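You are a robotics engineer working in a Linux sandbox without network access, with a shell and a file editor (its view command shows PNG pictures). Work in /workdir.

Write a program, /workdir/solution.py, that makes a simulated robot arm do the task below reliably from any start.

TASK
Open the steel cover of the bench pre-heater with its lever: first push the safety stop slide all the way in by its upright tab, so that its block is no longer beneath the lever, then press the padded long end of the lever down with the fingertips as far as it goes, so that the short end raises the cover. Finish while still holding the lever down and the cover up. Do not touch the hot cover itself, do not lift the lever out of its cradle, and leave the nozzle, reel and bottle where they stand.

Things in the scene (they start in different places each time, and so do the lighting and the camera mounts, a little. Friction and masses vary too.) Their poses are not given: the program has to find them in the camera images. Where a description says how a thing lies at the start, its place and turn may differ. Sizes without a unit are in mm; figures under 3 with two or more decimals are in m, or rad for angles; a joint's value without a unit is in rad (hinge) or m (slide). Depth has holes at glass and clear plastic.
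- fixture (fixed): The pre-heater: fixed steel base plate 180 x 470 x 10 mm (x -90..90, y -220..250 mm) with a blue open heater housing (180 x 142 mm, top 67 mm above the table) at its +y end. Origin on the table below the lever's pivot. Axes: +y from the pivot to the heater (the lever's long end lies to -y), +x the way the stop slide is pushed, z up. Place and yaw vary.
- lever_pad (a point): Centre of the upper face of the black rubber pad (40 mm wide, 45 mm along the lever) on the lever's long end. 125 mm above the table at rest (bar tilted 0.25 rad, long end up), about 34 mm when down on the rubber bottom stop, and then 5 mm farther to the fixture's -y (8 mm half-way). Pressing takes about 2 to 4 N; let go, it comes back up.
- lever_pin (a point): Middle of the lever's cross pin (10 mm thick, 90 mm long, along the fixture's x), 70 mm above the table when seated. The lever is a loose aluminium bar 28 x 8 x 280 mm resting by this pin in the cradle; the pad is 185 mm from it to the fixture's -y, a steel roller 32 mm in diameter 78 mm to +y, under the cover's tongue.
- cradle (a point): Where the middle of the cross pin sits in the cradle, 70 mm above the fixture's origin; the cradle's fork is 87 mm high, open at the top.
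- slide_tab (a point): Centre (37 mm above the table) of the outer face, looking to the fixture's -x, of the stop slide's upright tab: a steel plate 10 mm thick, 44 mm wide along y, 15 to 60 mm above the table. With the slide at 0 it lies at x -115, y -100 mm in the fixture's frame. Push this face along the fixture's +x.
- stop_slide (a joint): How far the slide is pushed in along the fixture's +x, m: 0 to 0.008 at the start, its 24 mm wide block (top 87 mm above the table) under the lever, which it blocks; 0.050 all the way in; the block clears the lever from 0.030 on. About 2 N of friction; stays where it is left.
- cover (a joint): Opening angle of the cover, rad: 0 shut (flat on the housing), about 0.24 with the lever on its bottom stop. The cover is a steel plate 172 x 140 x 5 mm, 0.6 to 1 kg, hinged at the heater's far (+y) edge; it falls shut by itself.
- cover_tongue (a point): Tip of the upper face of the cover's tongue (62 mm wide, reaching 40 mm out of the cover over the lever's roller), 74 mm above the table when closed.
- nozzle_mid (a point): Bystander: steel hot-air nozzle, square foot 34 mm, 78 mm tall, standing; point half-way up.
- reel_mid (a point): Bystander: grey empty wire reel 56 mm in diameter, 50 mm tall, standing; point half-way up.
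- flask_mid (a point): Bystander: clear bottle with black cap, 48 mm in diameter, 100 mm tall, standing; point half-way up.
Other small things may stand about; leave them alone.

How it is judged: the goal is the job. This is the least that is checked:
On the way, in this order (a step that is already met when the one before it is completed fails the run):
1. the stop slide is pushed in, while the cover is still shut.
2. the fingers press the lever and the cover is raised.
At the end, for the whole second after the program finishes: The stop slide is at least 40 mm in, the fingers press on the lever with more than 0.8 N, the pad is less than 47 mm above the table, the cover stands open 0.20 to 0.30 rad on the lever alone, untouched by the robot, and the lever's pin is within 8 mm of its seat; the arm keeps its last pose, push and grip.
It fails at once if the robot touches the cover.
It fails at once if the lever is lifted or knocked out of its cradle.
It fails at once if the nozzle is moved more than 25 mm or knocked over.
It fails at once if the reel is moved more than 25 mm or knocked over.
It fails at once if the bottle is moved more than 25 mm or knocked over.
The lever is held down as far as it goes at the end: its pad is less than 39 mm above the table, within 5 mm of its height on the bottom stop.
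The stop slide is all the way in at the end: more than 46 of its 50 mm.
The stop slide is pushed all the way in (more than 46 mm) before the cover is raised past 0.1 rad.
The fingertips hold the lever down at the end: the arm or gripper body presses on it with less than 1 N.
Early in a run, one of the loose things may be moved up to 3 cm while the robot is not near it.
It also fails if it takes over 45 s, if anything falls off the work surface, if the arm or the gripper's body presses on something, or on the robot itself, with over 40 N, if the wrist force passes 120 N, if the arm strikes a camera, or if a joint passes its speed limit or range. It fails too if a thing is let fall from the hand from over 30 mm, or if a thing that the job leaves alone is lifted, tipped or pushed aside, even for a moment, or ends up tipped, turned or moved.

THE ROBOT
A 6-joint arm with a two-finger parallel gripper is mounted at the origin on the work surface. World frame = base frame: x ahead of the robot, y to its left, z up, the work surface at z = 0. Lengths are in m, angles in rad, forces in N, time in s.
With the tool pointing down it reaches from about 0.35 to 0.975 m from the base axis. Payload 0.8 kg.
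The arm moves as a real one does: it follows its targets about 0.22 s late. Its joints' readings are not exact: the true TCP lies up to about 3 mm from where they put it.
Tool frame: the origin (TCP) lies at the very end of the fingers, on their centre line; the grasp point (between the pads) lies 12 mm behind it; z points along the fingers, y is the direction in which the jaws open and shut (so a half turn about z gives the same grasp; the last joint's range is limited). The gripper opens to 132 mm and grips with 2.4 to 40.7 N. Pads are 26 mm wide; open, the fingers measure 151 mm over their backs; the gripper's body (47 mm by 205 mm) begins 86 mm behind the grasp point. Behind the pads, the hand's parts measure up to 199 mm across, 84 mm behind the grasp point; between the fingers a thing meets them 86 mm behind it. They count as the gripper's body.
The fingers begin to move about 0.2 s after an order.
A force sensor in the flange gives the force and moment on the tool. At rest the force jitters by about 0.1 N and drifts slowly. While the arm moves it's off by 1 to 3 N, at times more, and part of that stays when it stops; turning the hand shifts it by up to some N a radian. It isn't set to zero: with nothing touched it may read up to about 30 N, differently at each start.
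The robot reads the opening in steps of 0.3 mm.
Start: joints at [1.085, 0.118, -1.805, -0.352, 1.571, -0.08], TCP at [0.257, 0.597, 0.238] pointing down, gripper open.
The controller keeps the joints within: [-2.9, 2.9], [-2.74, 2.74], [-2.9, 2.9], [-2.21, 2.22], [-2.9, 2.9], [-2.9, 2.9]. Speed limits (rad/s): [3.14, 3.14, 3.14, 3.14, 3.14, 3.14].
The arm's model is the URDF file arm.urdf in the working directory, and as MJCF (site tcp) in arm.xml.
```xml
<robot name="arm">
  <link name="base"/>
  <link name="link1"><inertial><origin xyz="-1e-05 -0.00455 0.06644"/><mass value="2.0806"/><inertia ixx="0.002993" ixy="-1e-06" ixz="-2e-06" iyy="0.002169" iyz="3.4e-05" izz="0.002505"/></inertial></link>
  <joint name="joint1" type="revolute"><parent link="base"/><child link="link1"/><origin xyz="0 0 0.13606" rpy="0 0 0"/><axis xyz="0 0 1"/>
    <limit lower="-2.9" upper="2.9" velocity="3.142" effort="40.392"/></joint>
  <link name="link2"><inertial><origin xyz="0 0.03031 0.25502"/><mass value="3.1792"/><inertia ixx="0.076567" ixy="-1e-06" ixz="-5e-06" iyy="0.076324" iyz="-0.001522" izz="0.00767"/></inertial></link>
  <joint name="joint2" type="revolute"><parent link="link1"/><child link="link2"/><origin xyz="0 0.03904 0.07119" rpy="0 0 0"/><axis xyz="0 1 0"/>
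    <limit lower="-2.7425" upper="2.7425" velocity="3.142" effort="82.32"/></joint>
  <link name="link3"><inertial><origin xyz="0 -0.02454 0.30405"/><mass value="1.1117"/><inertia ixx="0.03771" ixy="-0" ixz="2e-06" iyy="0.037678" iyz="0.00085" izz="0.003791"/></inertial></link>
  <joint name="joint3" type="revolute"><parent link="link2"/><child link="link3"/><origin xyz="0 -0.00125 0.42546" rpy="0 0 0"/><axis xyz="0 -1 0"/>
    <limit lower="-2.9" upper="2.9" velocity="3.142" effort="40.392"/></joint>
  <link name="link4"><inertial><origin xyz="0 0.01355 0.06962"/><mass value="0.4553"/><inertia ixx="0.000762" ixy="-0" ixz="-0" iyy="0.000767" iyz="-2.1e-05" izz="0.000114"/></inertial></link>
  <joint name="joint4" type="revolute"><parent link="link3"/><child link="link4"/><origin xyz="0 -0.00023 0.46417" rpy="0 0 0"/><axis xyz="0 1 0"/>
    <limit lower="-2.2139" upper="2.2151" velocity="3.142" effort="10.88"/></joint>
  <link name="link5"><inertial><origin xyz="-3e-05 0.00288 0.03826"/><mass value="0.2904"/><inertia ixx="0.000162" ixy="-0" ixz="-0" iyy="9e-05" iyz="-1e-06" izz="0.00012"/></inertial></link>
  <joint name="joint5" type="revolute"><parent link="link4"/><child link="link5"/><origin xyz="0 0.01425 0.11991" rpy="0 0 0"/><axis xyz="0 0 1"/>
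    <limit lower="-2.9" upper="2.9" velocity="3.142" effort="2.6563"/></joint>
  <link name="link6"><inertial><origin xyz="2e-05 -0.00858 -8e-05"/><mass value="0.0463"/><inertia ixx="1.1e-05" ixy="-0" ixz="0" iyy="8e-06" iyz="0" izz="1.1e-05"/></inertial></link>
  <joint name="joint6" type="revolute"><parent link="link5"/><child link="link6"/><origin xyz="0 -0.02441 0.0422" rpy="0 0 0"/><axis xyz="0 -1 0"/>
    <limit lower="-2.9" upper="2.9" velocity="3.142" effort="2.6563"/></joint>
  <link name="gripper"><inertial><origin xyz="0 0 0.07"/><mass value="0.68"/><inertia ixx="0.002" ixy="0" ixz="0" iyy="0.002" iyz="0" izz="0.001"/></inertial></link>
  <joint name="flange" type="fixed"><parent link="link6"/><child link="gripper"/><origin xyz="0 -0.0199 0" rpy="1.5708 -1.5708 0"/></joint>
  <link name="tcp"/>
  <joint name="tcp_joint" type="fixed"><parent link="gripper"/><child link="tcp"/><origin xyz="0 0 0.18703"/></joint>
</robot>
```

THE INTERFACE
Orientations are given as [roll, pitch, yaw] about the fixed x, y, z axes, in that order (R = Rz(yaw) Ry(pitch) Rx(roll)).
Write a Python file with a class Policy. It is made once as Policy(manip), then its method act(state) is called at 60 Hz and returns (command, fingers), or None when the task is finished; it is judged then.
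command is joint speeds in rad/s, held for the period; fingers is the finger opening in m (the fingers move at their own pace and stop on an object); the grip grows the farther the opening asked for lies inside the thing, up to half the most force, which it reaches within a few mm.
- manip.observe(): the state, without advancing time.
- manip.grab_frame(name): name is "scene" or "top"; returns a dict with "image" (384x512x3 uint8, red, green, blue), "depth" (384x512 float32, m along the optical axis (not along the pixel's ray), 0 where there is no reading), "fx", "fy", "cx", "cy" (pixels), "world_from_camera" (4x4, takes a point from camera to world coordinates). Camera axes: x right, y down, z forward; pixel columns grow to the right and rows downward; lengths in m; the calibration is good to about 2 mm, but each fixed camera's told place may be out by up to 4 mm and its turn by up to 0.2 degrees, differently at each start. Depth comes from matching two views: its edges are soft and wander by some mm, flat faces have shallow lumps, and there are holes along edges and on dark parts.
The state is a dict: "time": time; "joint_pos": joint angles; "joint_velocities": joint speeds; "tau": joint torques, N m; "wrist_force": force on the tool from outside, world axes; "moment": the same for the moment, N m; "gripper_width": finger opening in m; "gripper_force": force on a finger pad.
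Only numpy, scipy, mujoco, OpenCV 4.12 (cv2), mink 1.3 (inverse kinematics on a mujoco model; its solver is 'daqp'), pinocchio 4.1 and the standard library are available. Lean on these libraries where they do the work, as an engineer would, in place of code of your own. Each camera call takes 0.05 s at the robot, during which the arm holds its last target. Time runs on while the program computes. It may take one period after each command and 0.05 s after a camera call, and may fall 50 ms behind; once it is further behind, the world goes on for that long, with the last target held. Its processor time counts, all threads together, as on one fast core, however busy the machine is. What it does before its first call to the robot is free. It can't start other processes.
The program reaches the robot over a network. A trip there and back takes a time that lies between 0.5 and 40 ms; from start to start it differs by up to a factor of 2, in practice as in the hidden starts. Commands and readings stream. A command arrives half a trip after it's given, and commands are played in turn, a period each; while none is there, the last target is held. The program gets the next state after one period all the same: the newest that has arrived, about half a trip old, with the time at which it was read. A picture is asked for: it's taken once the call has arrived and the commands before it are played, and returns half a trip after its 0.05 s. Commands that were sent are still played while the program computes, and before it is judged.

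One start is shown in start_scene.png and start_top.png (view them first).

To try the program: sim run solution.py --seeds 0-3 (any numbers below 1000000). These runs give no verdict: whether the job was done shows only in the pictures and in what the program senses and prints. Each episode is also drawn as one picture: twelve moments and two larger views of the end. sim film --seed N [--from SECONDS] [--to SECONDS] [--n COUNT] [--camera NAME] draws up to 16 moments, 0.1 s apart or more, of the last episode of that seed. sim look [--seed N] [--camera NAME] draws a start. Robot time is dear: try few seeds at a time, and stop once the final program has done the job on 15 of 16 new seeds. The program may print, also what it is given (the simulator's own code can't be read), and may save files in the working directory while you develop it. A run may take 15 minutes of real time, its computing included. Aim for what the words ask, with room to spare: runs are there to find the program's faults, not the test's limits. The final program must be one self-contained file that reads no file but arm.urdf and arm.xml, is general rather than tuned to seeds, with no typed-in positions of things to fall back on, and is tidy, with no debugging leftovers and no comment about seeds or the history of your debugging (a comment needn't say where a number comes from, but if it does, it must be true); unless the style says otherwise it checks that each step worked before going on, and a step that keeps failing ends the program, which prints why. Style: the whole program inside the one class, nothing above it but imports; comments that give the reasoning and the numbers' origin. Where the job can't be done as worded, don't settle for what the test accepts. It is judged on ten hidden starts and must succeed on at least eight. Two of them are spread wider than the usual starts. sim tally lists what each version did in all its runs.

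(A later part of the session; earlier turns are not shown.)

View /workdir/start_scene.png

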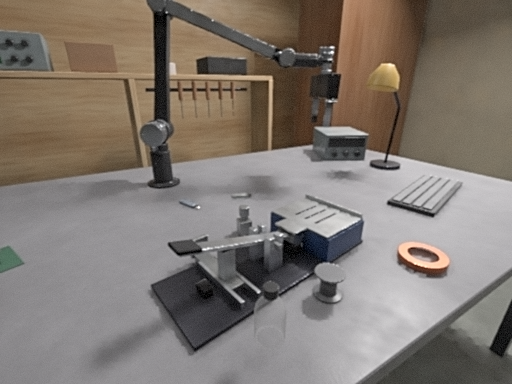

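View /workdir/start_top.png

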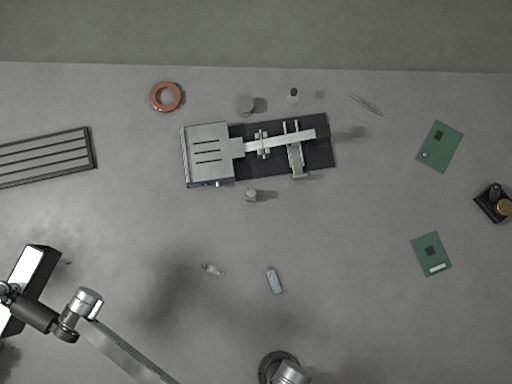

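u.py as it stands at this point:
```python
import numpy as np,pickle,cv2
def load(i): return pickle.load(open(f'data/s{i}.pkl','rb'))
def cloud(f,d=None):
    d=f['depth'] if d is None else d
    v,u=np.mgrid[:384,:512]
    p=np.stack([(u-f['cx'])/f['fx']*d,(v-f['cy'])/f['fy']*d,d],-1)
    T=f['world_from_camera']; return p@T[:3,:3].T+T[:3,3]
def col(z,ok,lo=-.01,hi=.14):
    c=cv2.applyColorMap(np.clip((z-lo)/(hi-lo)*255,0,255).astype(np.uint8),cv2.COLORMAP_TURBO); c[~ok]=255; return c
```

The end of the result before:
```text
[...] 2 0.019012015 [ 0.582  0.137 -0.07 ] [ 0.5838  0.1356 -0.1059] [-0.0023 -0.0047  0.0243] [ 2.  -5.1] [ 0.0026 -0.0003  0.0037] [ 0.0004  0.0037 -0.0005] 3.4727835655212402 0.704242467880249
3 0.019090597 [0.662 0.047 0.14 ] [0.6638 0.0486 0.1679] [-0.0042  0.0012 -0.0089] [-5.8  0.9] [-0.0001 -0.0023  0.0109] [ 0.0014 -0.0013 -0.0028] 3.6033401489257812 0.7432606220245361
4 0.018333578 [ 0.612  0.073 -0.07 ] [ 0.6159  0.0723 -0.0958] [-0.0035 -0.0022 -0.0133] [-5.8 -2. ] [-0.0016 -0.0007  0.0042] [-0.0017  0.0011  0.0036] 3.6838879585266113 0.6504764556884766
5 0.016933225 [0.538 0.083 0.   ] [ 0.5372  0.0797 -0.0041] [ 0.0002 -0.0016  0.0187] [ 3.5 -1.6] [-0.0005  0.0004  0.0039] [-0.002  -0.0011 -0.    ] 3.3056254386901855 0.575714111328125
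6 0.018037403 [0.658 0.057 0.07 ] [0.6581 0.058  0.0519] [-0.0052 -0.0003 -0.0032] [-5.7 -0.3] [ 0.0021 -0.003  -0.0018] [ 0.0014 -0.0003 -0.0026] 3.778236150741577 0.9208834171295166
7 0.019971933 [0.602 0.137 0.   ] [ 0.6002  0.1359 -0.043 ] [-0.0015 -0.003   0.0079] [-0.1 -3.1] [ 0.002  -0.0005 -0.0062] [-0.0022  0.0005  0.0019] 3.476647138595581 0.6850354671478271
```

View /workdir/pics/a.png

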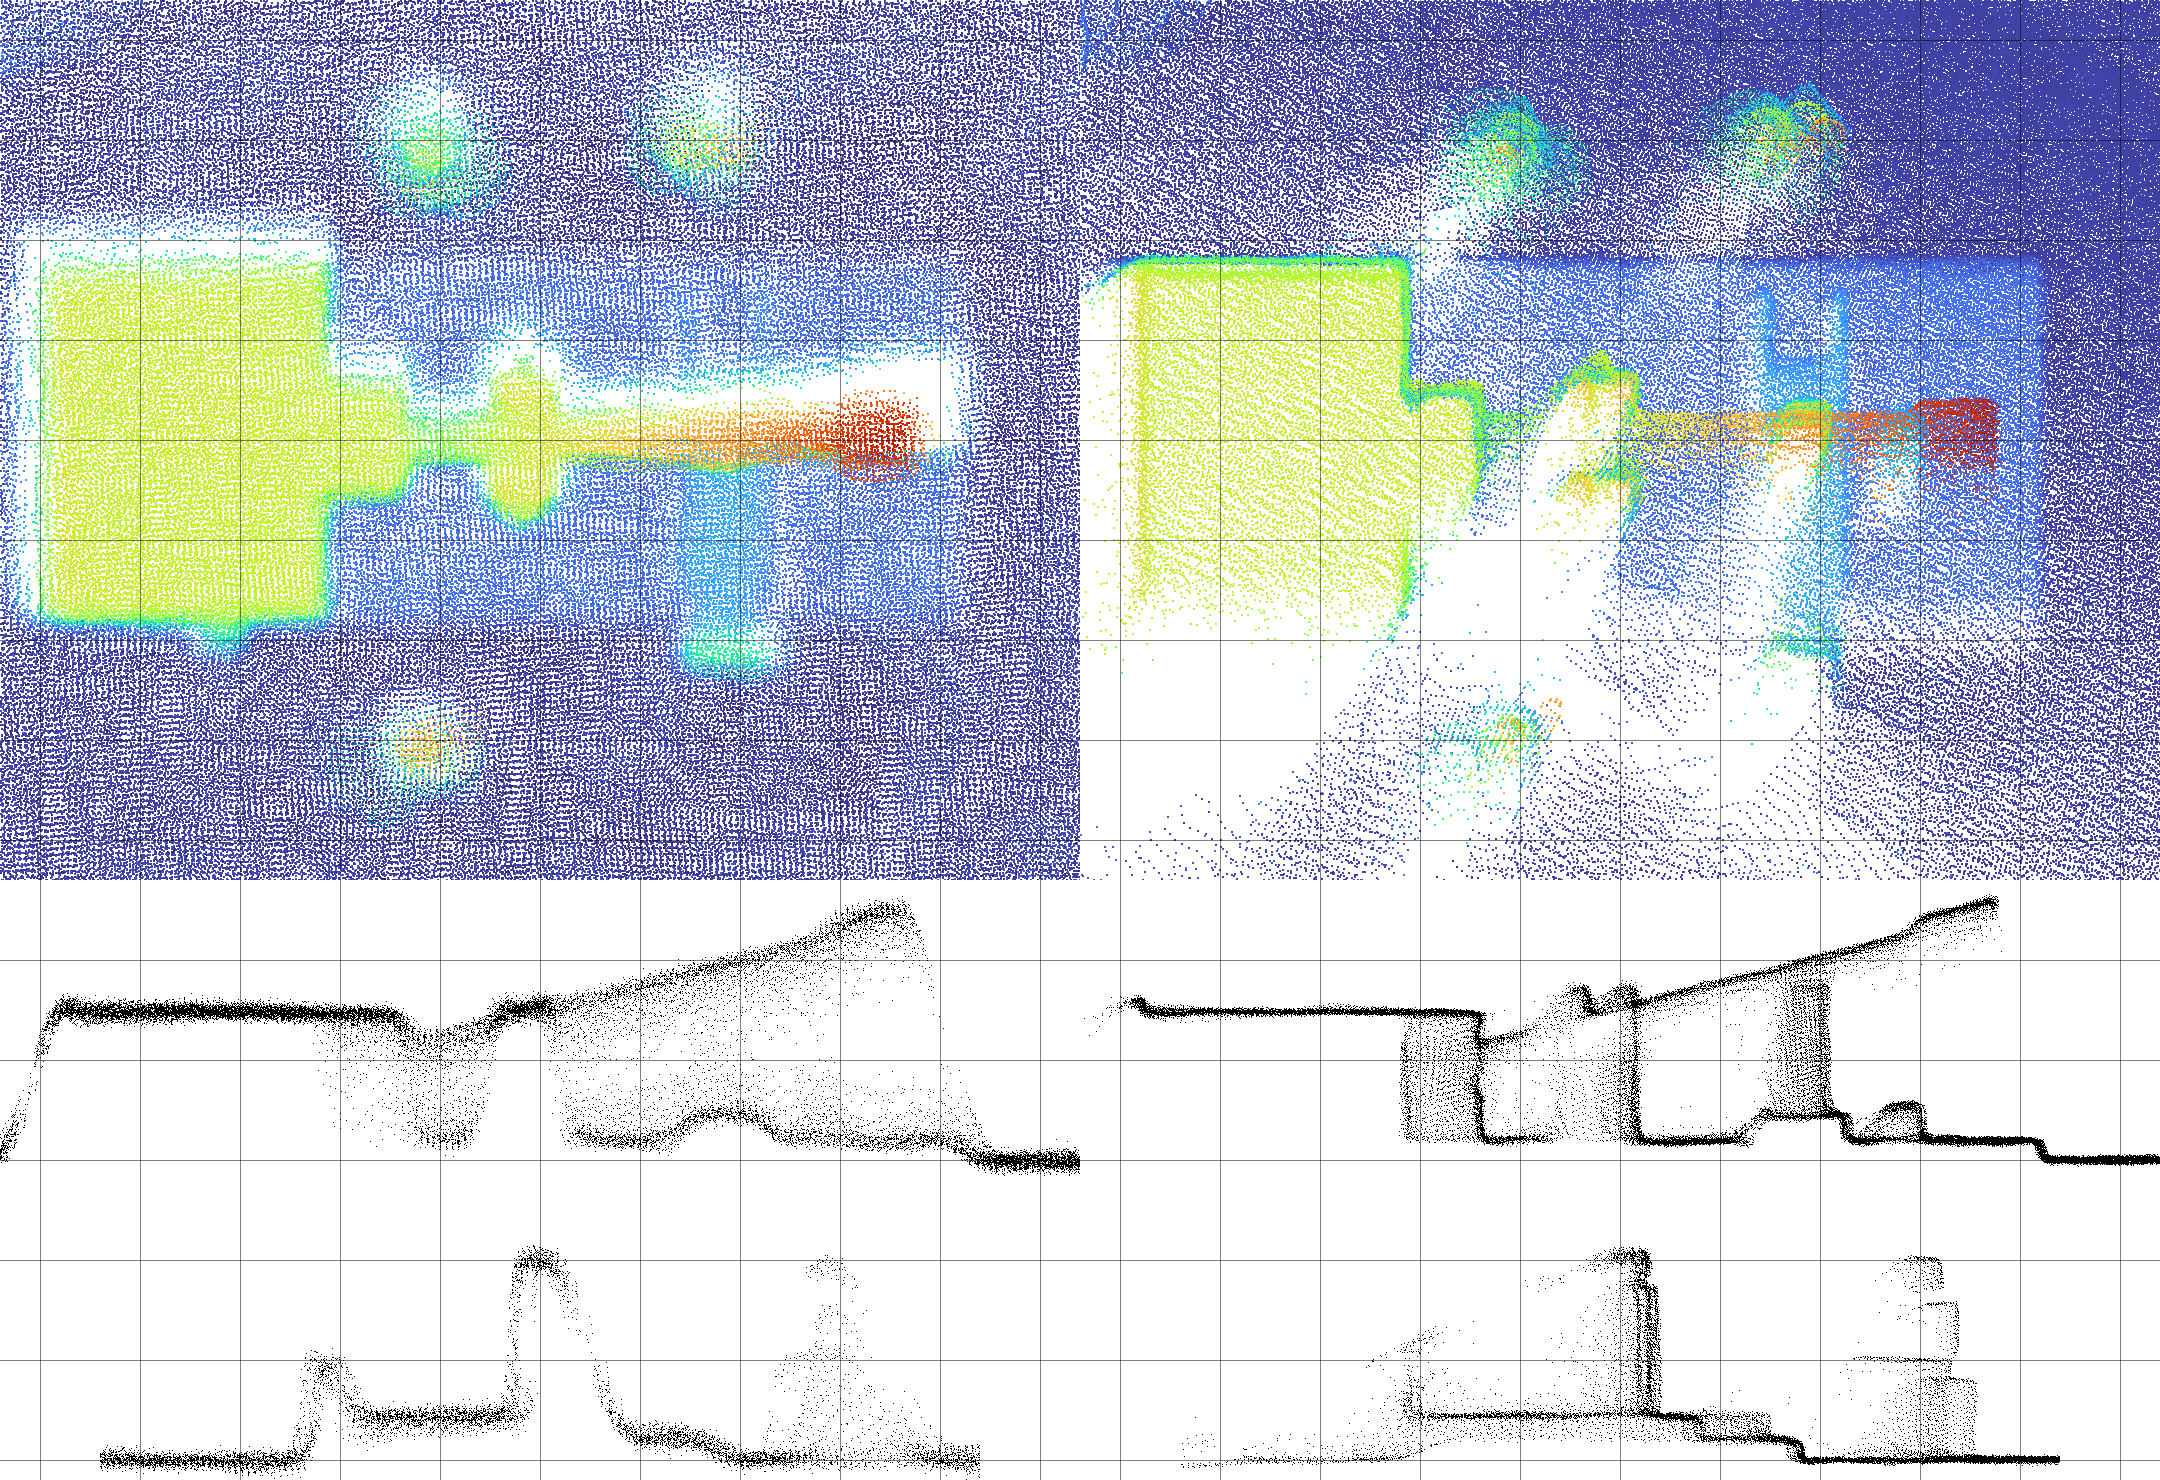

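```bash
cd /workdir; cat > solution.py <<'E'
import cv2
import mink
import mujoco
import numpy as np
from scipy.optimize import least_squares


class Policy:
    """Push the pre-heater's stop slide in, then hold its lever down.

    The fixture is found by fitting a model of boxes to both depth cameras. Both
    strokes are made with the shut fingers pointing down and end on force, so
    their last millimetres do not depend on the cameras. The job is written as
    generators that yield one joint speed command per period.

    Lengths are in m and, unless called "world", in the fixture's frame.
    """

    class Failed(Exception):
        """A step did not work; the message says why."""

    DT = 1 / 60
    TRIES = 3

    # From the task's description.
    PIN_Z = 0.070
    REST_TILT = 0.25
    TAB_X, TAB_Y, TAB_Z = -0.115, -0.100, 0.037
    SLIDE_TRAVEL = 0.050
    BLOCK_HALF = 0.012
    PAD_RADIUS = 0.185
    PAD_UP_Z, PAD_DOWN_Z = 0.125, 0.034
    FINGER_HALF = 0.013

    # Boxes (low corner, high corner). Sizes are the description's; where the
    # housing and tongue lie along y was measured in depth pictures.
    PLATE = ((-0.090, -0.220, -0.050), (0.090, 0.250, 0.010))
    HOUSING = ((-0.090, 0.099, -0.050), (0.090, 0.241, 0.074))
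    TONGUE = ((-0.031, 0.061, 0.069), (0.031, 0.110, 0.074))
    # These two are in the lever's frame: origin at the pin, y along the bar.
    BAR = ((-0.014, -0.205, -0.004), (0.014, 0.075, 0.004))
    PAD = ((-0.020, -0.2075, -0.004), (0.020, -0.1625, 0.0095))

    CELL = 0.007      # of the height map; the fine fit needs a start within ~15 mm
    TRAVEL_Z = 0.19   # 60 mm over the raised pad, the highest thing on the way
    STANDOFF = 0.020  # start of a stroke: twice the cameras' and arm's errors

    # A stroke takes up to 4 N and the sensor may be 3 N off, so only more than
    # 7 N is sure to be an end stop. Far more would lever the pin out of its
    # cradle about the bottom stop.
    STOP_FORCE = 9.0
    BUMP_FORCE = 15.0

    def __init__(self, manip):
        self.manip = manip
        self.model = mujoco.MjModel.from_xml_path("arm.xml")
        self.sensed = mink.Configuration(self.model)
        self.target = mink.Configuration(self.model)
        self.task = mink.FrameTask("tcp", "site", position_cost=1.0, orientation_cost=0.3)
        self.limits = [
            mink.ConfigurationLimit(self.model),
            mink.VelocityLimit(self.model, {f"joint{i}": 1.5 for i in range(1, 7)}),
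        ]
        self.templates = [self.template(yaw) for yaw in np.radians(np.arange(-180, 180, 4))]
        self.state = None
        self.pose = None          # the fixture's world x, y and yaw
        self.seen = {}            # the same as each camera sees it
        self.hand = None          # world orientation of the tool at work
        self.sag = np.zeros(3)    # world offset of the target that cancels the servos' error
        self.forces = []
        self.job = self.run()

    def act(self, state):
        self.state = state
        self.sensed.update(state["joint_pos"])
        self.forces.append(np.array(state["wrist_force"]))
        try:
            return next(self.job), 0.0
        except StopIteration:
            return None
        except self.Failed as why:
            print("Stopped:", why)
            return None

    # ---------------------------------------------------------------- the job

    def run(self):
        self.target.update(self.state["joint_pos"])
        yield from self.retry(self.locate)
        yield from self.retry(self.push_slide)
        yield from self.retry(self.press_lever)
        print("Done: the slide is in and the lever is held down.")

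    def retry(self, step):
        for _ in range(self.TRIES):
            fault = yield from step()
            if fault is None:
                return
            print(f"{step.__name__}: {fault}")
        raise self.Failed(f"{step.__name__} failed {self.TRIES} times")

    def locate(self):
        yield from self.wait(0.1)
        clouds = {name: self.cloud(name) for name in ("top", "scene")}
        pose = self.search(clouds["top"])
        for name, points in clouds.items():
            pose = self.seen[name] = self.refine(points, pose)
            if np.count_nonzero(self.on_pad(self.to_fixture(points, pose))) < 20:
                return f"the {name} camera sees no pad where the fitted fixture has it"
        top, scene = self.seen["top"], self.seen["scene"]
        if np.linalg.norm(top[:2] - scene[:2]) > 0.025 or abs(top[2] - scene[2]) > 0.08:
            return "the cameras disagree about the fixture's place"
        # Their errors are independent; the scene camera is nearer, so it counts more.
        self.pose = 0.4 * top + 0.6 * scene

        # The jaws' axis goes along the lever. The gripper's long body then stays
        # beside the lever during the push and short of the cover during the press.
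        now = self.tool(self.target).rotation()
        ways = [mink.SO3.from_rpy_radians(np.pi, 0, self.pose[2] + half) for half in (0, np.pi)]
        self.hand = min(ways, key=lambda way: np.linalg.norm(way.minus(now)))

    def push_slide(self):
        start = np.array([self.TAB_X - self.FINGER_HALF - self.STANDOFF, self.TAB_Y, self.TAB_Z])
        end_x = self.TAB_X - self.FINGER_HALF + self.SLIDE_TRAVEL
        above = np.array([*start[:2], self.TRAVEL_Z])
        if self.in_the_way(start):
            return "something stands where the fingers must come down"
        yield from self.move(above, 0.35)
        yield from self.settle(above)
        if self.state["gripper_width"] > 0.005:
            return "the fingers did not shut"
        if not (yield from self.move(start, 0.10, guarded=True)):
            yield from self.move(above, 0.10)
            return "the fingers hit something on the way down"
        yield from self.settle(start)

        stopped = yield from self.stroke(lambda s: start + [s, 0, 0], np.array([1.0, 0, 0]),
                                         end_x - start[0])
        short = end_x - self.tip()[0]
        # Back off first, so that the fingers do not rub up the tab.
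        clear = np.array([self.tip()[0] - self.STANDOFF, *start[1:]])
        yield from self.move(clear, 0.06)
        yield from self.move(np.array([*clear[:2], self.TRAVEL_Z]), 0.20)
        if not stopped or abs(short) > 0.012:
            return f"no end stop felt where it should be ({short * 1e3:.0f} mm short)"
        slide = self.slide_position()
        print(f"Slide: stop felt {short * 1e3:.1f} mm short, seen at {slide * 1e3:.1f} mm.")
        # The bottle can hide the block (nan); the stop that was felt must do then.
        if slide < self.SLIDE_TRAVEL - 0.007:
            return "the block is not all the way over"

    def press_lever(self):
        start_z = self.PAD_UP_Z + self.STANDOFF

        def path(s):
            """The pad's arc about the pin, reached straight from above."""
            z = start_z - s
            rise = min(z, self.PAD_UP_Z) - self.PIN_Z
            return np.array([0, -np.sqrt(self.PAD_RADIUS**2 - rise**2), z])

        above = np.array([*path(0)[:2], self.TRAVEL_Z])
        yield from self.move(above, 0.20)
        yield from self.move(path(0), 0.10)
        yield from self.settle(path(0))
        stopped = yield from self.stroke(path, np.array([0, 0, -1.0]), start_z - self.PAD_DOWN_Z)
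        height, angle = self.tip()[2], self.cover_angle()
        print(f"Lever: fingertips at {height * 1e3:.1f} mm, cover seen at {angle:.3f} rad.")
        if stopped and height < self.PAD_DOWN_Z + 0.009 and 0.20 < angle < 0.30:
            return None
        yield from self.move(path(0), 0.04)   # lets the cover down gently
        return "the lever is not on its bottom stop with the cover up"

    # ----------------------------------------------------------------- motion

    @staticmethod
    def tool(configuration):
        return configuration.get_transform_frame_to_world("tcp", "site")

    def tip(self):
        return self.to_fixture(self.tool(self.sensed).translation()[None], self.pose)[0]

    def turn(self):
        return mink.SO3.from_z_radians(self.pose[2]).as_matrix()

    def to_world(self, point):
        return self.turn() @ point + [*self.pose[:2], 0]

    def force(self, periods):
        """Mean of the last wrist force readings, along the fixture's axes."""
        return np.mean(self.forces[-periods:], axis=0) @ self.turn()

    def step(self, goal):
        """Joint speeds that take the servos' target to a world pose in one period."""
        self.task.set_target(goal)
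        speeds = mink.solve_ik(self.target, [self.task], self.DT, "daqp", damping=1e-6,
                               limits=self.limits)
        self.target.integrate_inplace(speeds, self.DT)
        return speeds

    def goal(self, point):
        return mink.SE3.from_rotation_and_translation(self.hand, self.to_world(point) + self.sag)

    def wait(self, seconds):
        for _ in range(round(seconds / self.DT)):
            yield np.zeros(6)

    def move(self, point, speed, guarded=False):
        """Go in a straight line with minimum jerk. False if a guarded move hit something."""
        begin, end = self.tool(self.target), self.goal(point)
        shift = end.translation() - begin.translation()
        twist = end.rotation().minus(begin.rotation())
        seconds = max(np.linalg.norm(shift) / speed, np.linalg.norm(twist) / 0.7, 0.4)
        zero = self.force(10)
        for t in np.linspace(0, 1, round(seconds / self.DT) + 1)[1:]:
            if guarded and np.linalg.norm(self.force(2) - zero) > self.BUMP_FORCE:
                return False
            s = t**3 * (10 - 15 * t + 6 * t**2)
            yield self.step(mink.SE3.from_rotation_and_translation(
                begin.rotation().plus(s * twist), begin.translation() + s * shift))
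        return True

    def settle(self, point):
        """Let the arm catch up, then shift its target until it is at the point."""
        yield from self.wait(0.5)
        for _ in range(self.TRIES):
            error = point - self.tip()
            if np.linalg.norm(error) < 0.0015:
                return
            self.sag += self.turn() @ error
            yield from self.move(point, 0.03)
            yield from self.wait(0.45)
        if np.linalg.norm(point - self.tip()) > 0.005:
            raise self.Failed("the arm does not reach its target")

    def stroke(self, path, direction, length):
        """Follow path(s) until a stop expected at s = length pushes back; keep that push.

        The arm is 0.22 s late, so the last 12 mm are crept, and the speed falls
        with the force. True once the arm rests on a stop.
        """
        zero = self.force(10)
        s = speed = 0.0
        resting = 0
        for _ in range(round(9.0 / self.DT)):
            push = (zero - self.force(3)) @ direction
            limit = np.interp(length - s, [0.008, 0.025], [0.010, 0.040])
            wanted = np.clip(0.002 * (self.STOP_FORCE - push), -0.02, 0.010) / 0.010 * limit
            speed = min(wanted, speed + 0.15 * self.DT)
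            s += speed * self.DT
            resting = resting + 1 if abs(push - self.STOP_FORCE) < 1.2 else 0
            if resting * self.DT > 0.5:
                return True
            if s > length + 0.025:
                return False
            yield self.step(self.goal(path(s)))
        return False

    # ------------------------------------------------------------- perception

    def cloud(self, name):
        """World points within reach, from three averaged frames, levelled on the table."""
        frames = [self.manip.grab_frame(name) for _ in range(3)]
        frame, depths = frames[0], np.stack([f["depth"] for f in frames])
        v, u = np.nonzero((depths > 0).all(axis=0))
        rays = np.c_[(u - frame["cx"]) / frame["fx"], (v - frame["cy"]) / frame["fy"], np.ones(len(u))]
        camera = frame["world_from_camera"]
        points = (rays * depths.mean(axis=0)[v, u, None]) @ camera[:3, :3].T + camera[:3, 3]
        x, y, z = points.T
        points = points[(x > 0.15) & (np.hypot(x, y) < 1.05) & (z > -0.03) & (z < 0.16)]

        # The table is at z = 0, which takes out the camera's error in height and tilt.
        sample = points[::7]
        basis, plane = np.c_[sample[:, :2], np.ones(len(sample))], np.zeros(3)
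        for tolerance in (0.015, 0.008, 0.005):
            flat = abs(sample[:, 2] - basis @ plane) < tolerance
            plane = np.linalg.lstsq(basis[flat], sample[flat, 2], rcond=None)[0]
        points[:, 2] -= points[:, :2] @ plane[:2] + plane[2]
        return points

    @staticmethod
    def to_fixture(points, pose):
        c, s = np.cos(pose[2]), np.sin(pose[2])
        return (points - [*pose[:2], 0]) @ np.array([[c, -s, 0], [s, c, 0], [0, 0, 1]])

    def to_lever(self, points):
        c, s = np.cos(self.REST_TILT), np.sin(self.REST_TILT)
        return (points - [0, 0, self.PIN_Z]) @ np.array([[1, 0, 0], [0, c, s], [0, -s, c]])

    @staticmethod
    def box_distance(points, box):
        low, high = np.array(box)
        out = np.maximum(low - points, points - high)
        return np.linalg.norm(np.maximum(out, 0), axis=1) + np.minimum(out.max(axis=1), 0)

    def distance(self, points):
        """Signed distance to the fixture with its lever at rest."""
        lever = self.to_lever(points)
        return np.min([self.box_distance(points, box) for box in (self.HOUSING, self.TONGUE)]
                      + [self.box_distance(lever, box) for box in (self.BAR, self.PAD)], axis=0)

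    def on_pad(self, points):
        return self.box_distance(self.to_lever(points), self.PAD) < 0.008

    def template(self, yaw):
        """The fixture's height map at this yaw, and a mask of it with a margin of table."""
        axis = np.arange(-40, 41) * self.CELL
        grid = np.stack(np.meshgrid(axis, axis, [0.0], indexing="ij"), axis=-1).reshape(-1, 3)
        x, y, _ = self.to_fixture(grid, (0, 0, yaw)).T

        def over(box, margin=0.0):
            low, high = box
            return (abs(x) < high[0] + margin) & (y > low[1] - margin) & (y < high[1] + margin)

        height = np.where(over(self.PLATE), self.PLATE[1][2], 0.0)
        height = np.where(over(self.BAR), self.PIN_Z + self.BAR[1][2] - np.tan(self.REST_TILT) * y, height)
        height = np.where(over(self.HOUSING) | over(self.TONGUE), self.HOUSING[1][2], height)
        shape = (len(axis), len(axis))
        return yaw, np.float32(height).reshape(shape), np.float32(over(self.PLATE, 0.02)).reshape(shape)

    def search(self, points):
        """Rough pose: the template and place that best match the height map."""
        corner = points[:, :2].min(axis=0) - 0.1
        cells = ((points[:, :2] - corner) / self.CELL).astype(int)
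        heights = np.zeros(cells.max(axis=0) + 15, np.float32)
        np.maximum.at(heights, tuple(cells.T), np.float32(points[:, 2]))
        best, pose = np.inf, None
        for yaw, template, mask in self.templates:
            misfit = cv2.matchTemplate(heights, template, cv2.TM_SQDIFF, mask=mask) / mask.sum()
            least, _, (column, row), _ = cv2.minMaxLoc(misfit)
            if least < best:
                centre = np.array([row, column]) + len(template) / 2
                best, pose = least, np.array([*(corner + centre * self.CELL), yaw])
        return pose

    def refine(self, points, pose):
        """Fit the boxes to the points near them, robustly, as depth edges are smeared."""
        points = points[points[:, 2] > 0.035]
        for reach in (0.020, 0.012):
            near = points[abs(self.distance(self.to_fixture(points, pose))) < reach]
            if len(near) < 100:
                break
            pose = least_squares(lambda p: self.distance(self.to_fixture(near, p)), pose,
                                 loss="soft_l1", f_scale=0.002, x_scale=[1, 1, 5]).x
        return pose

    def look(self, name):
        """Points in the fixture's frame as this camera found it, so its own error cancels."""
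        return self.to_fixture(self.cloud(name), self.seen[name]).T

    def in_the_way(self, point):
        """Does anything but the tab stand in the fingers' way down to this point?"""
        x, y, z = self.look("top")
        beside = (x > point[0] - 0.022) & (x < self.TAB_X - 0.012) & (abs(y - point[1]) < 0.020)
        return np.count_nonzero(beside & (z > point[2] - 0.005)) > 5

    def slide_position(self):
        """From the block's +x face, which the scene camera sees; nan if it is hidden."""
        x, y, z = self.look("scene")
        block = x[(abs(y - self.TAB_Y) < 0.010) & (z > 0.035) & (z < 0.080) & (x > -0.02) & (x < 0.08)]
        return np.median(block) - self.BLOCK_HALF if len(block) > 30 else np.nan

    def cover_angle(self):
        """Slope of the cover as seen from above; nan if it is hidden."""
        x, y, z = self.look("top")
        low, high = self.HOUSING
        cover = (abs(x) < 0.07) & (y > low[1] + 0.02) & (y < high[1] - 0.02) & (z > 0.06)
        return -np.arctan(np.polyfit(y[cover], z[cover], 1)[0]) if cover.sum() > 100 else np.nan
E
cat > wrap.txt <<'E'

import pickle as _pk
_P=Policy
class Policy(_P):
    def __init__(s,m):
        super().__init__(m); s.L=[]; s.C=[]
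    def cloud(s,n):
        c=super().cloud(n); s.C.append((n,s.state['time'],c.astype('f4'))); return c
    def act(s,st):
        r=super().act(st)
        if s.pose is not None:
            tg=s.to_fixture((s.tool(s.target).translation()-s.sag)[None],s.pose)[0]
            s.L.append([st['time'],*s.tip(),*tg,*s.force(1),st['gripper_width'],*st['joint_pos'],*s.target.q])
        if r is None:
            k='%.4f'%s.seen['top'][0]
            print('key',k,'pose',s.pose.round(4),'diff',(s.seen['scene']-s.seen['top']).round(4),'sag',s.sag.round(4))
            _pk.dump((np.array(s.L),s.C,s.seen,s.pose),open('/workdir/data/log_%s.pkl'%k,'wb'))
        return r
E
cat > t.py <<'E'
from u import *
import time
from solution import Policy
for i in range(8):
    st,fr=load(i)
    class M:
        n=0
        def grab_frame(s,name): s.n+=1; return fr[name][s.n%3]
    p=Policy(M()); p.target.update(st['joint_pos']); t=time.process_time()
    g=p.locate()
    try:
        while 1: next(g)
    except StopIteration as e: r=e.value
    print(i,r,p.pose.round(4),(p.seen['scene']-p.seen['top']).round(4),round(time.process_time()-t,2),round(p.slide_position(),4),round(p.cover_angle(),3),p.in_the_way(np.array([-.148,-.1,.037])),[p.on_pad(p.look(n).T).sum() for n in('top','scene')])
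E
OMP_NUM_THREADS=1 python3 t.py
```

```text
0 None [ 0.628   0.0138 -0.1413] [-0.0103 -0.0034 -0.0012] 2.63 0.0025 -0.011 False [np.int64(154), np.int64(290)]
1 None [0.5382 0.1503 0.356 ] [ 0.0049 -0.009   0.0245] 2.2 -0.0019 -0.012 False [np.int64(175), np.int64(124)]
2 None [ 0.5837  0.1408 -0.0878] [-0.0005 -0.0055  0.0374] 2.62 -0.0052 0.004 False [np.int64(145), np.int64(132)]
3 None [0.662  0.0571 0.173 ] [-0.0024  0.0018  0.001 ] 2.68 0.0013 0.02 False [np.int64(160), np.int64(274)]
4 None [ 0.6151  0.0787 -0.1006] [-0.003  -0.0023 -0.0117] 3.48 0.0018 -0.028 False [np.int64(139), np.int64(203)]
5 None [0.5376 0.0865 0.0089] [ 0.0039 -0.0009  0.0407] 2.64 -0.0056 -0.003 False [np.int64(149), np.int64(138)]
6 None [0.6532 0.0654 0.0423] [-0.0017  0.0014  0.0172] 2.6 0.007 -0.007 False [np.int64(142), np.int64(274)]
7 None [ 0.5999  0.142  -0.0383] [-0.0016 -0.0021  0.0098] 2.42 0.003 -0.001 False [np.int64(171), np.int64(157)]
```

```bash
cd /workdir; cat > ov.py <<'E'
from u import *
import itertools
from solution import Policy
out={'top':[],'scene':[]}
for i in range(8):
    st,fr=load(i)
    class M:
        n=0
        def grab_frame(s,name): s.n+=1; return fr[name][s.n%3]
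    p=Policy(M()); p.target.update(st['joint_pos']); list(p.locate())
    print(i,(p.seen['scene']-p.seen['top']).round(4),round(p.slide_position(),4))
    for n in out:
        f=fr[n][0]; P=cloud(f); ok=(f['depth']>0)&(abs(P[...,2])<.015)&(abs(P[...,0]-.6)<.3)&(abs(P[...,1])<.4); dz=np.median(P[ok][:,2])
        p.pose=p.seen[n]; K=4
        im=np.mean([g['image'] for g in fr[n]],0); im=(255*(im/255)**.7).astype(np.uint8)
        im=cv2.resize(im[...,::-1],None,fx=K,fy=K,interpolation=cv2.INTER_CUBIC)
        Ti=np.linalg.inv(f['world_from_camera'])
        def pr(q):
            w=p.to_world(np.array(q))+[0,0,dz]; c=Ti[:3,:3]@w+Ti[:3,3]; return (np.array([c[0]/c[2]*f['fx']+f['cx'],c[1]/c[2]*f['fy']+f['cy']])+.5)*K-.5
        c,s=np.cos(.25),np.sin(.25)
        for b,l in((p.PLATE,0),(p.HOUSING,0),(p.TONGUE,0),(p.BAR,1),(p.PAD,1)):
            q=[np.array([b[a][0],b[bb][1],b[1][2]]) for a,bb in((0,0),(0,1),(1,1),(1,0))]
            if l: q=[np.array([x,c*y+s*z,-s*y+c*z+.07]) for x,y,z in q]
            cv2.polylines(im,[np.int32([pr(a) for a in q])],True,(0,0,255),1)
        cx,cy=np.int32(pr([0,0.01,.04])); out[n].append(im[cy-200:cy+200,cx-(400 if n=='top' else 470):cx+(400 if n=='top' else 330)])
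for n,r in out.items(): cv2.imwrite(f'pics/{n}.png',np.vstack([np.hstack(r[i:i+2]) for i in range(0,8,2)]))
E
python3 ov.py
```

View /workdir/pics/top.png

View /workdir/pics/scene.png

```text
0 [-0.0103 -0.0034 -0.0012] 0.0025
1 [ 0.0049 -0.009   0.0245] -0.0019
2 [-0.0005 -0.0055  0.0374] -0.0052
3 [-0.0024  0.0018  0.001 ] 0.0013
4 [-0.003  -0.0023 -0.0117] 0.0018
5 [ 0.0039 -0.0009  0.0407] -0.0056
6 [-0.0017  0.0014  0.0172] 0.007
7 [-0.0016 -0.0021  0.0098] 0.003
```

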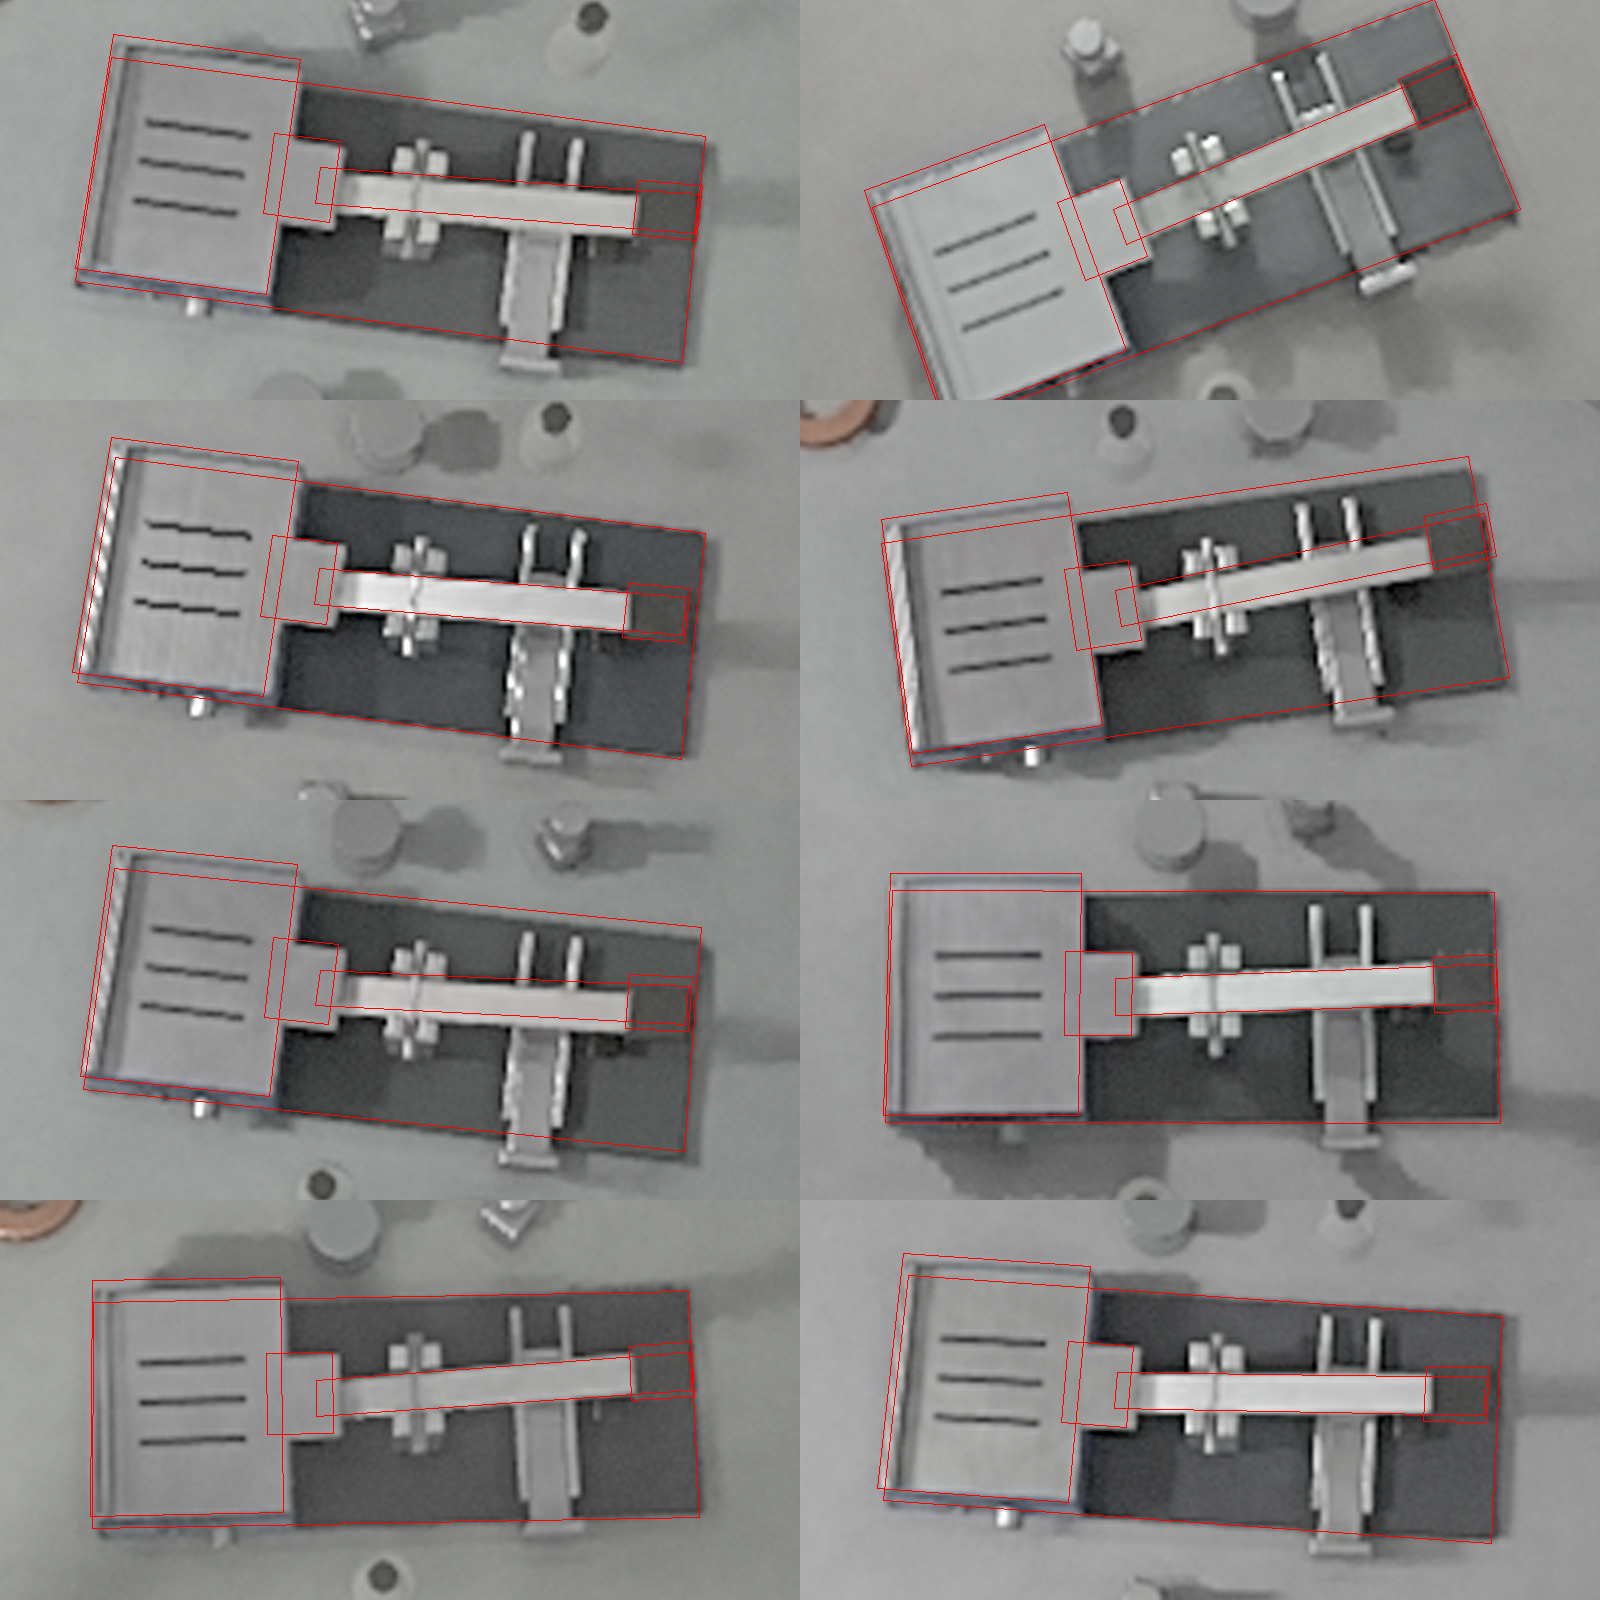

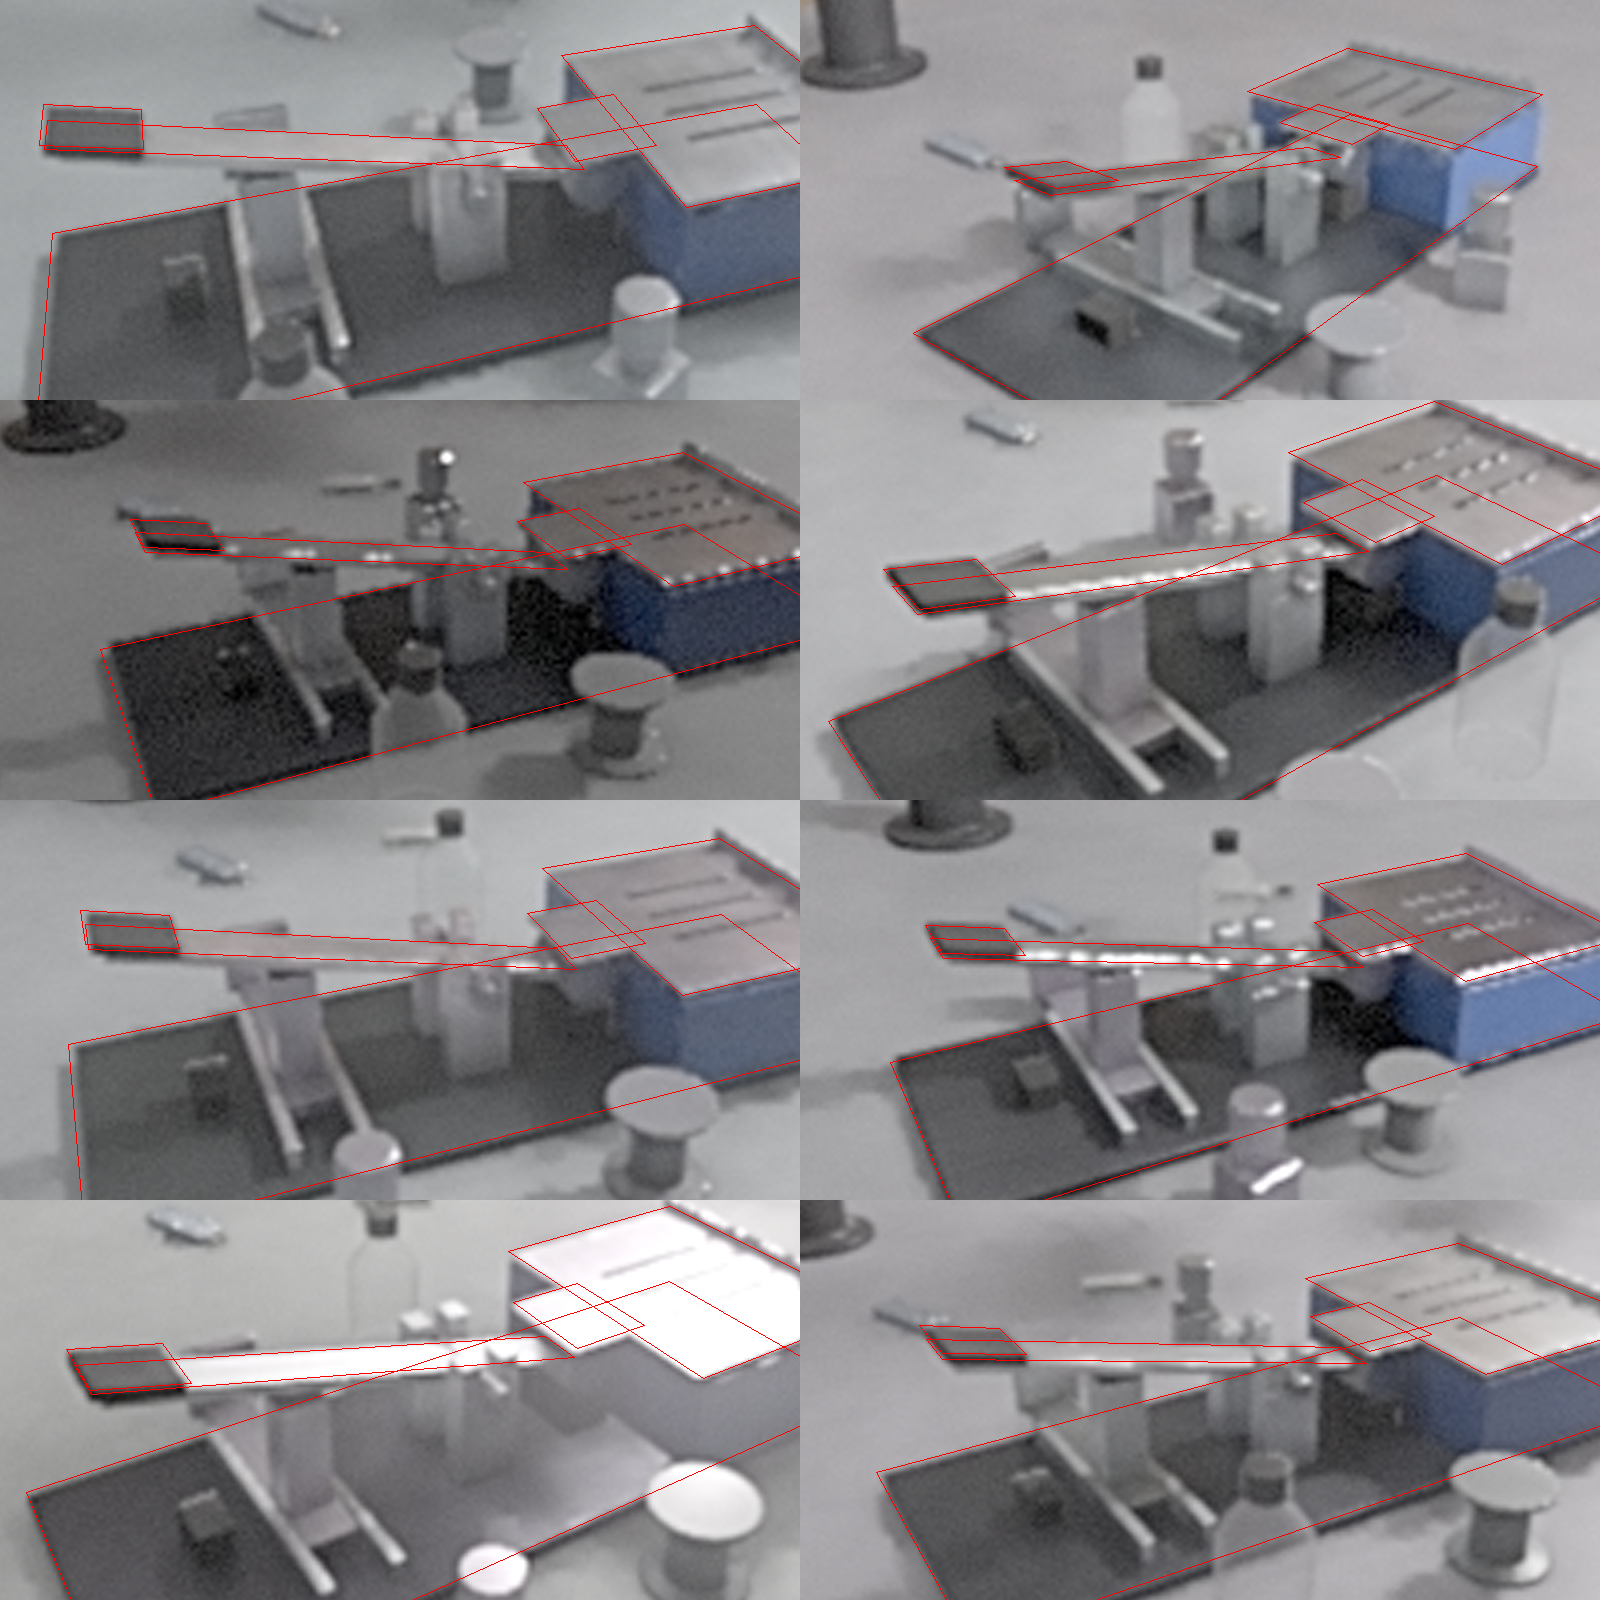

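```bash
cd /workdir; cp solution.py s0.py; sed -i 's/for box in (self.HOUSING, self.TONGUE)\]/for box in (self.PLATE, self.HOUSING, self.TONGUE)]/; s/points = points\[points\[:, 2\] > 0.035\]/points = points[points[:, 2] > 0.005]/' solution.py; OMP_NUM_THREADS=1 python3 t.py; sed -i 's/for reach in (0.020, 0.012)/for reach in (0.020, 0.010, 0.006)/' solution.py;  OMP_NUM_THREADS=1 python3 t.py
```

```text
0 None [ 0.6269  0.0145 -0.1464] [-0.0089 -0.0048  0.0027] 3.9 0.0034 -0.01 False [np.int64(155), np.int64(290)]
1 None [0.5373 0.1505 0.356 ] [ 0.0002 -0.0098 -0.0172] 3.29 0.0027 -0.012 False [np.int64(176), np.int64(127)]
2 None [ 0.5807  0.1421 -0.1013] [-0.0054 -0.005  -0.0061] 3.18 0.0032 0.004 False [np.int64(148), np.int64(134)]
3 None [0.6587 0.0575 0.16  ] [-0.0026  0.0009 -0.005 ] 3.63 0.0062 0.019 False [np.int64(165), np.int64(278)]
4 None [ 0.6131  0.0791 -0.1084] [ 0.001  -0.0034  0.0005] 3.16 0.0024 -0.029 False [np.int64(141), np.int64(203)]
5 None [ 0.5347  0.0876 -0.004 ] [ 0.0005 -0.0019  0.0124] 3.07 0.0011 -0.004 False [np.int64(153), np.int64(140)]
6 None [0.6538 0.0658 0.0509] [-0.0033  0.0002 -0.0065] 3.33 0.0072 -0.005 False [np.int64(145), np.int64(274)]
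7 None [ 0.6003  0.1422 -0.0333] [-0.0026 -0.002  -0.0079] 3.18 0.0033 -0.002 False [np.int64(172), np.int64(157)]
0 None [ 0.627   0.014  -0.1464] [-0.0093 -0.0033  0.0018] 3.57 0.0035 -0.011 False [np.int64(154), np.int64(290)]
1 None [0.5374 0.1503 0.3562] [-0.0006 -0.0091 -0.0172] 3.57 0.0028 -0.012 False [np.int64(177), np.int64(127)]
2 None [ 0.5805  0.1418 -0.1029] [-0.0057 -0.0037 -0.0064] 3.36 0.0037 0.003 False [np.int64(145), np.int64(136)]
3 None [0.6588 0.0574 0.1599] [-0.003   0.0015 -0.0054] 3.34 0.0063 0.019 False [np.int64(163), np.int64(278)]
4 None [ 0.6131  0.0789 -0.1089] [ 0.001  -0.0026  0.0009] 3.71 0.0024 -0.029 False [np.int64(139), np.int64(203)]
5 None [ 0.5348  0.0876 -0.0045] [-0.0001 -0.0017  0.0124] 3.39 0.0012 -0.004 False [np.int64(153), np.int64(140)]
6 None [0.6539 0.0658 0.0501] [-0.0037  0.0005 -0.0054] 3.67 0.0073 -0.005 False [np.int64(143), np.int64(274)]
7 None [ 0.6002  0.142  -0.0336] [-0.0026 -0.001  -0.0075] 3.1 0.0034 -0.002 False [np.int64(171), np.int64(157)]
```

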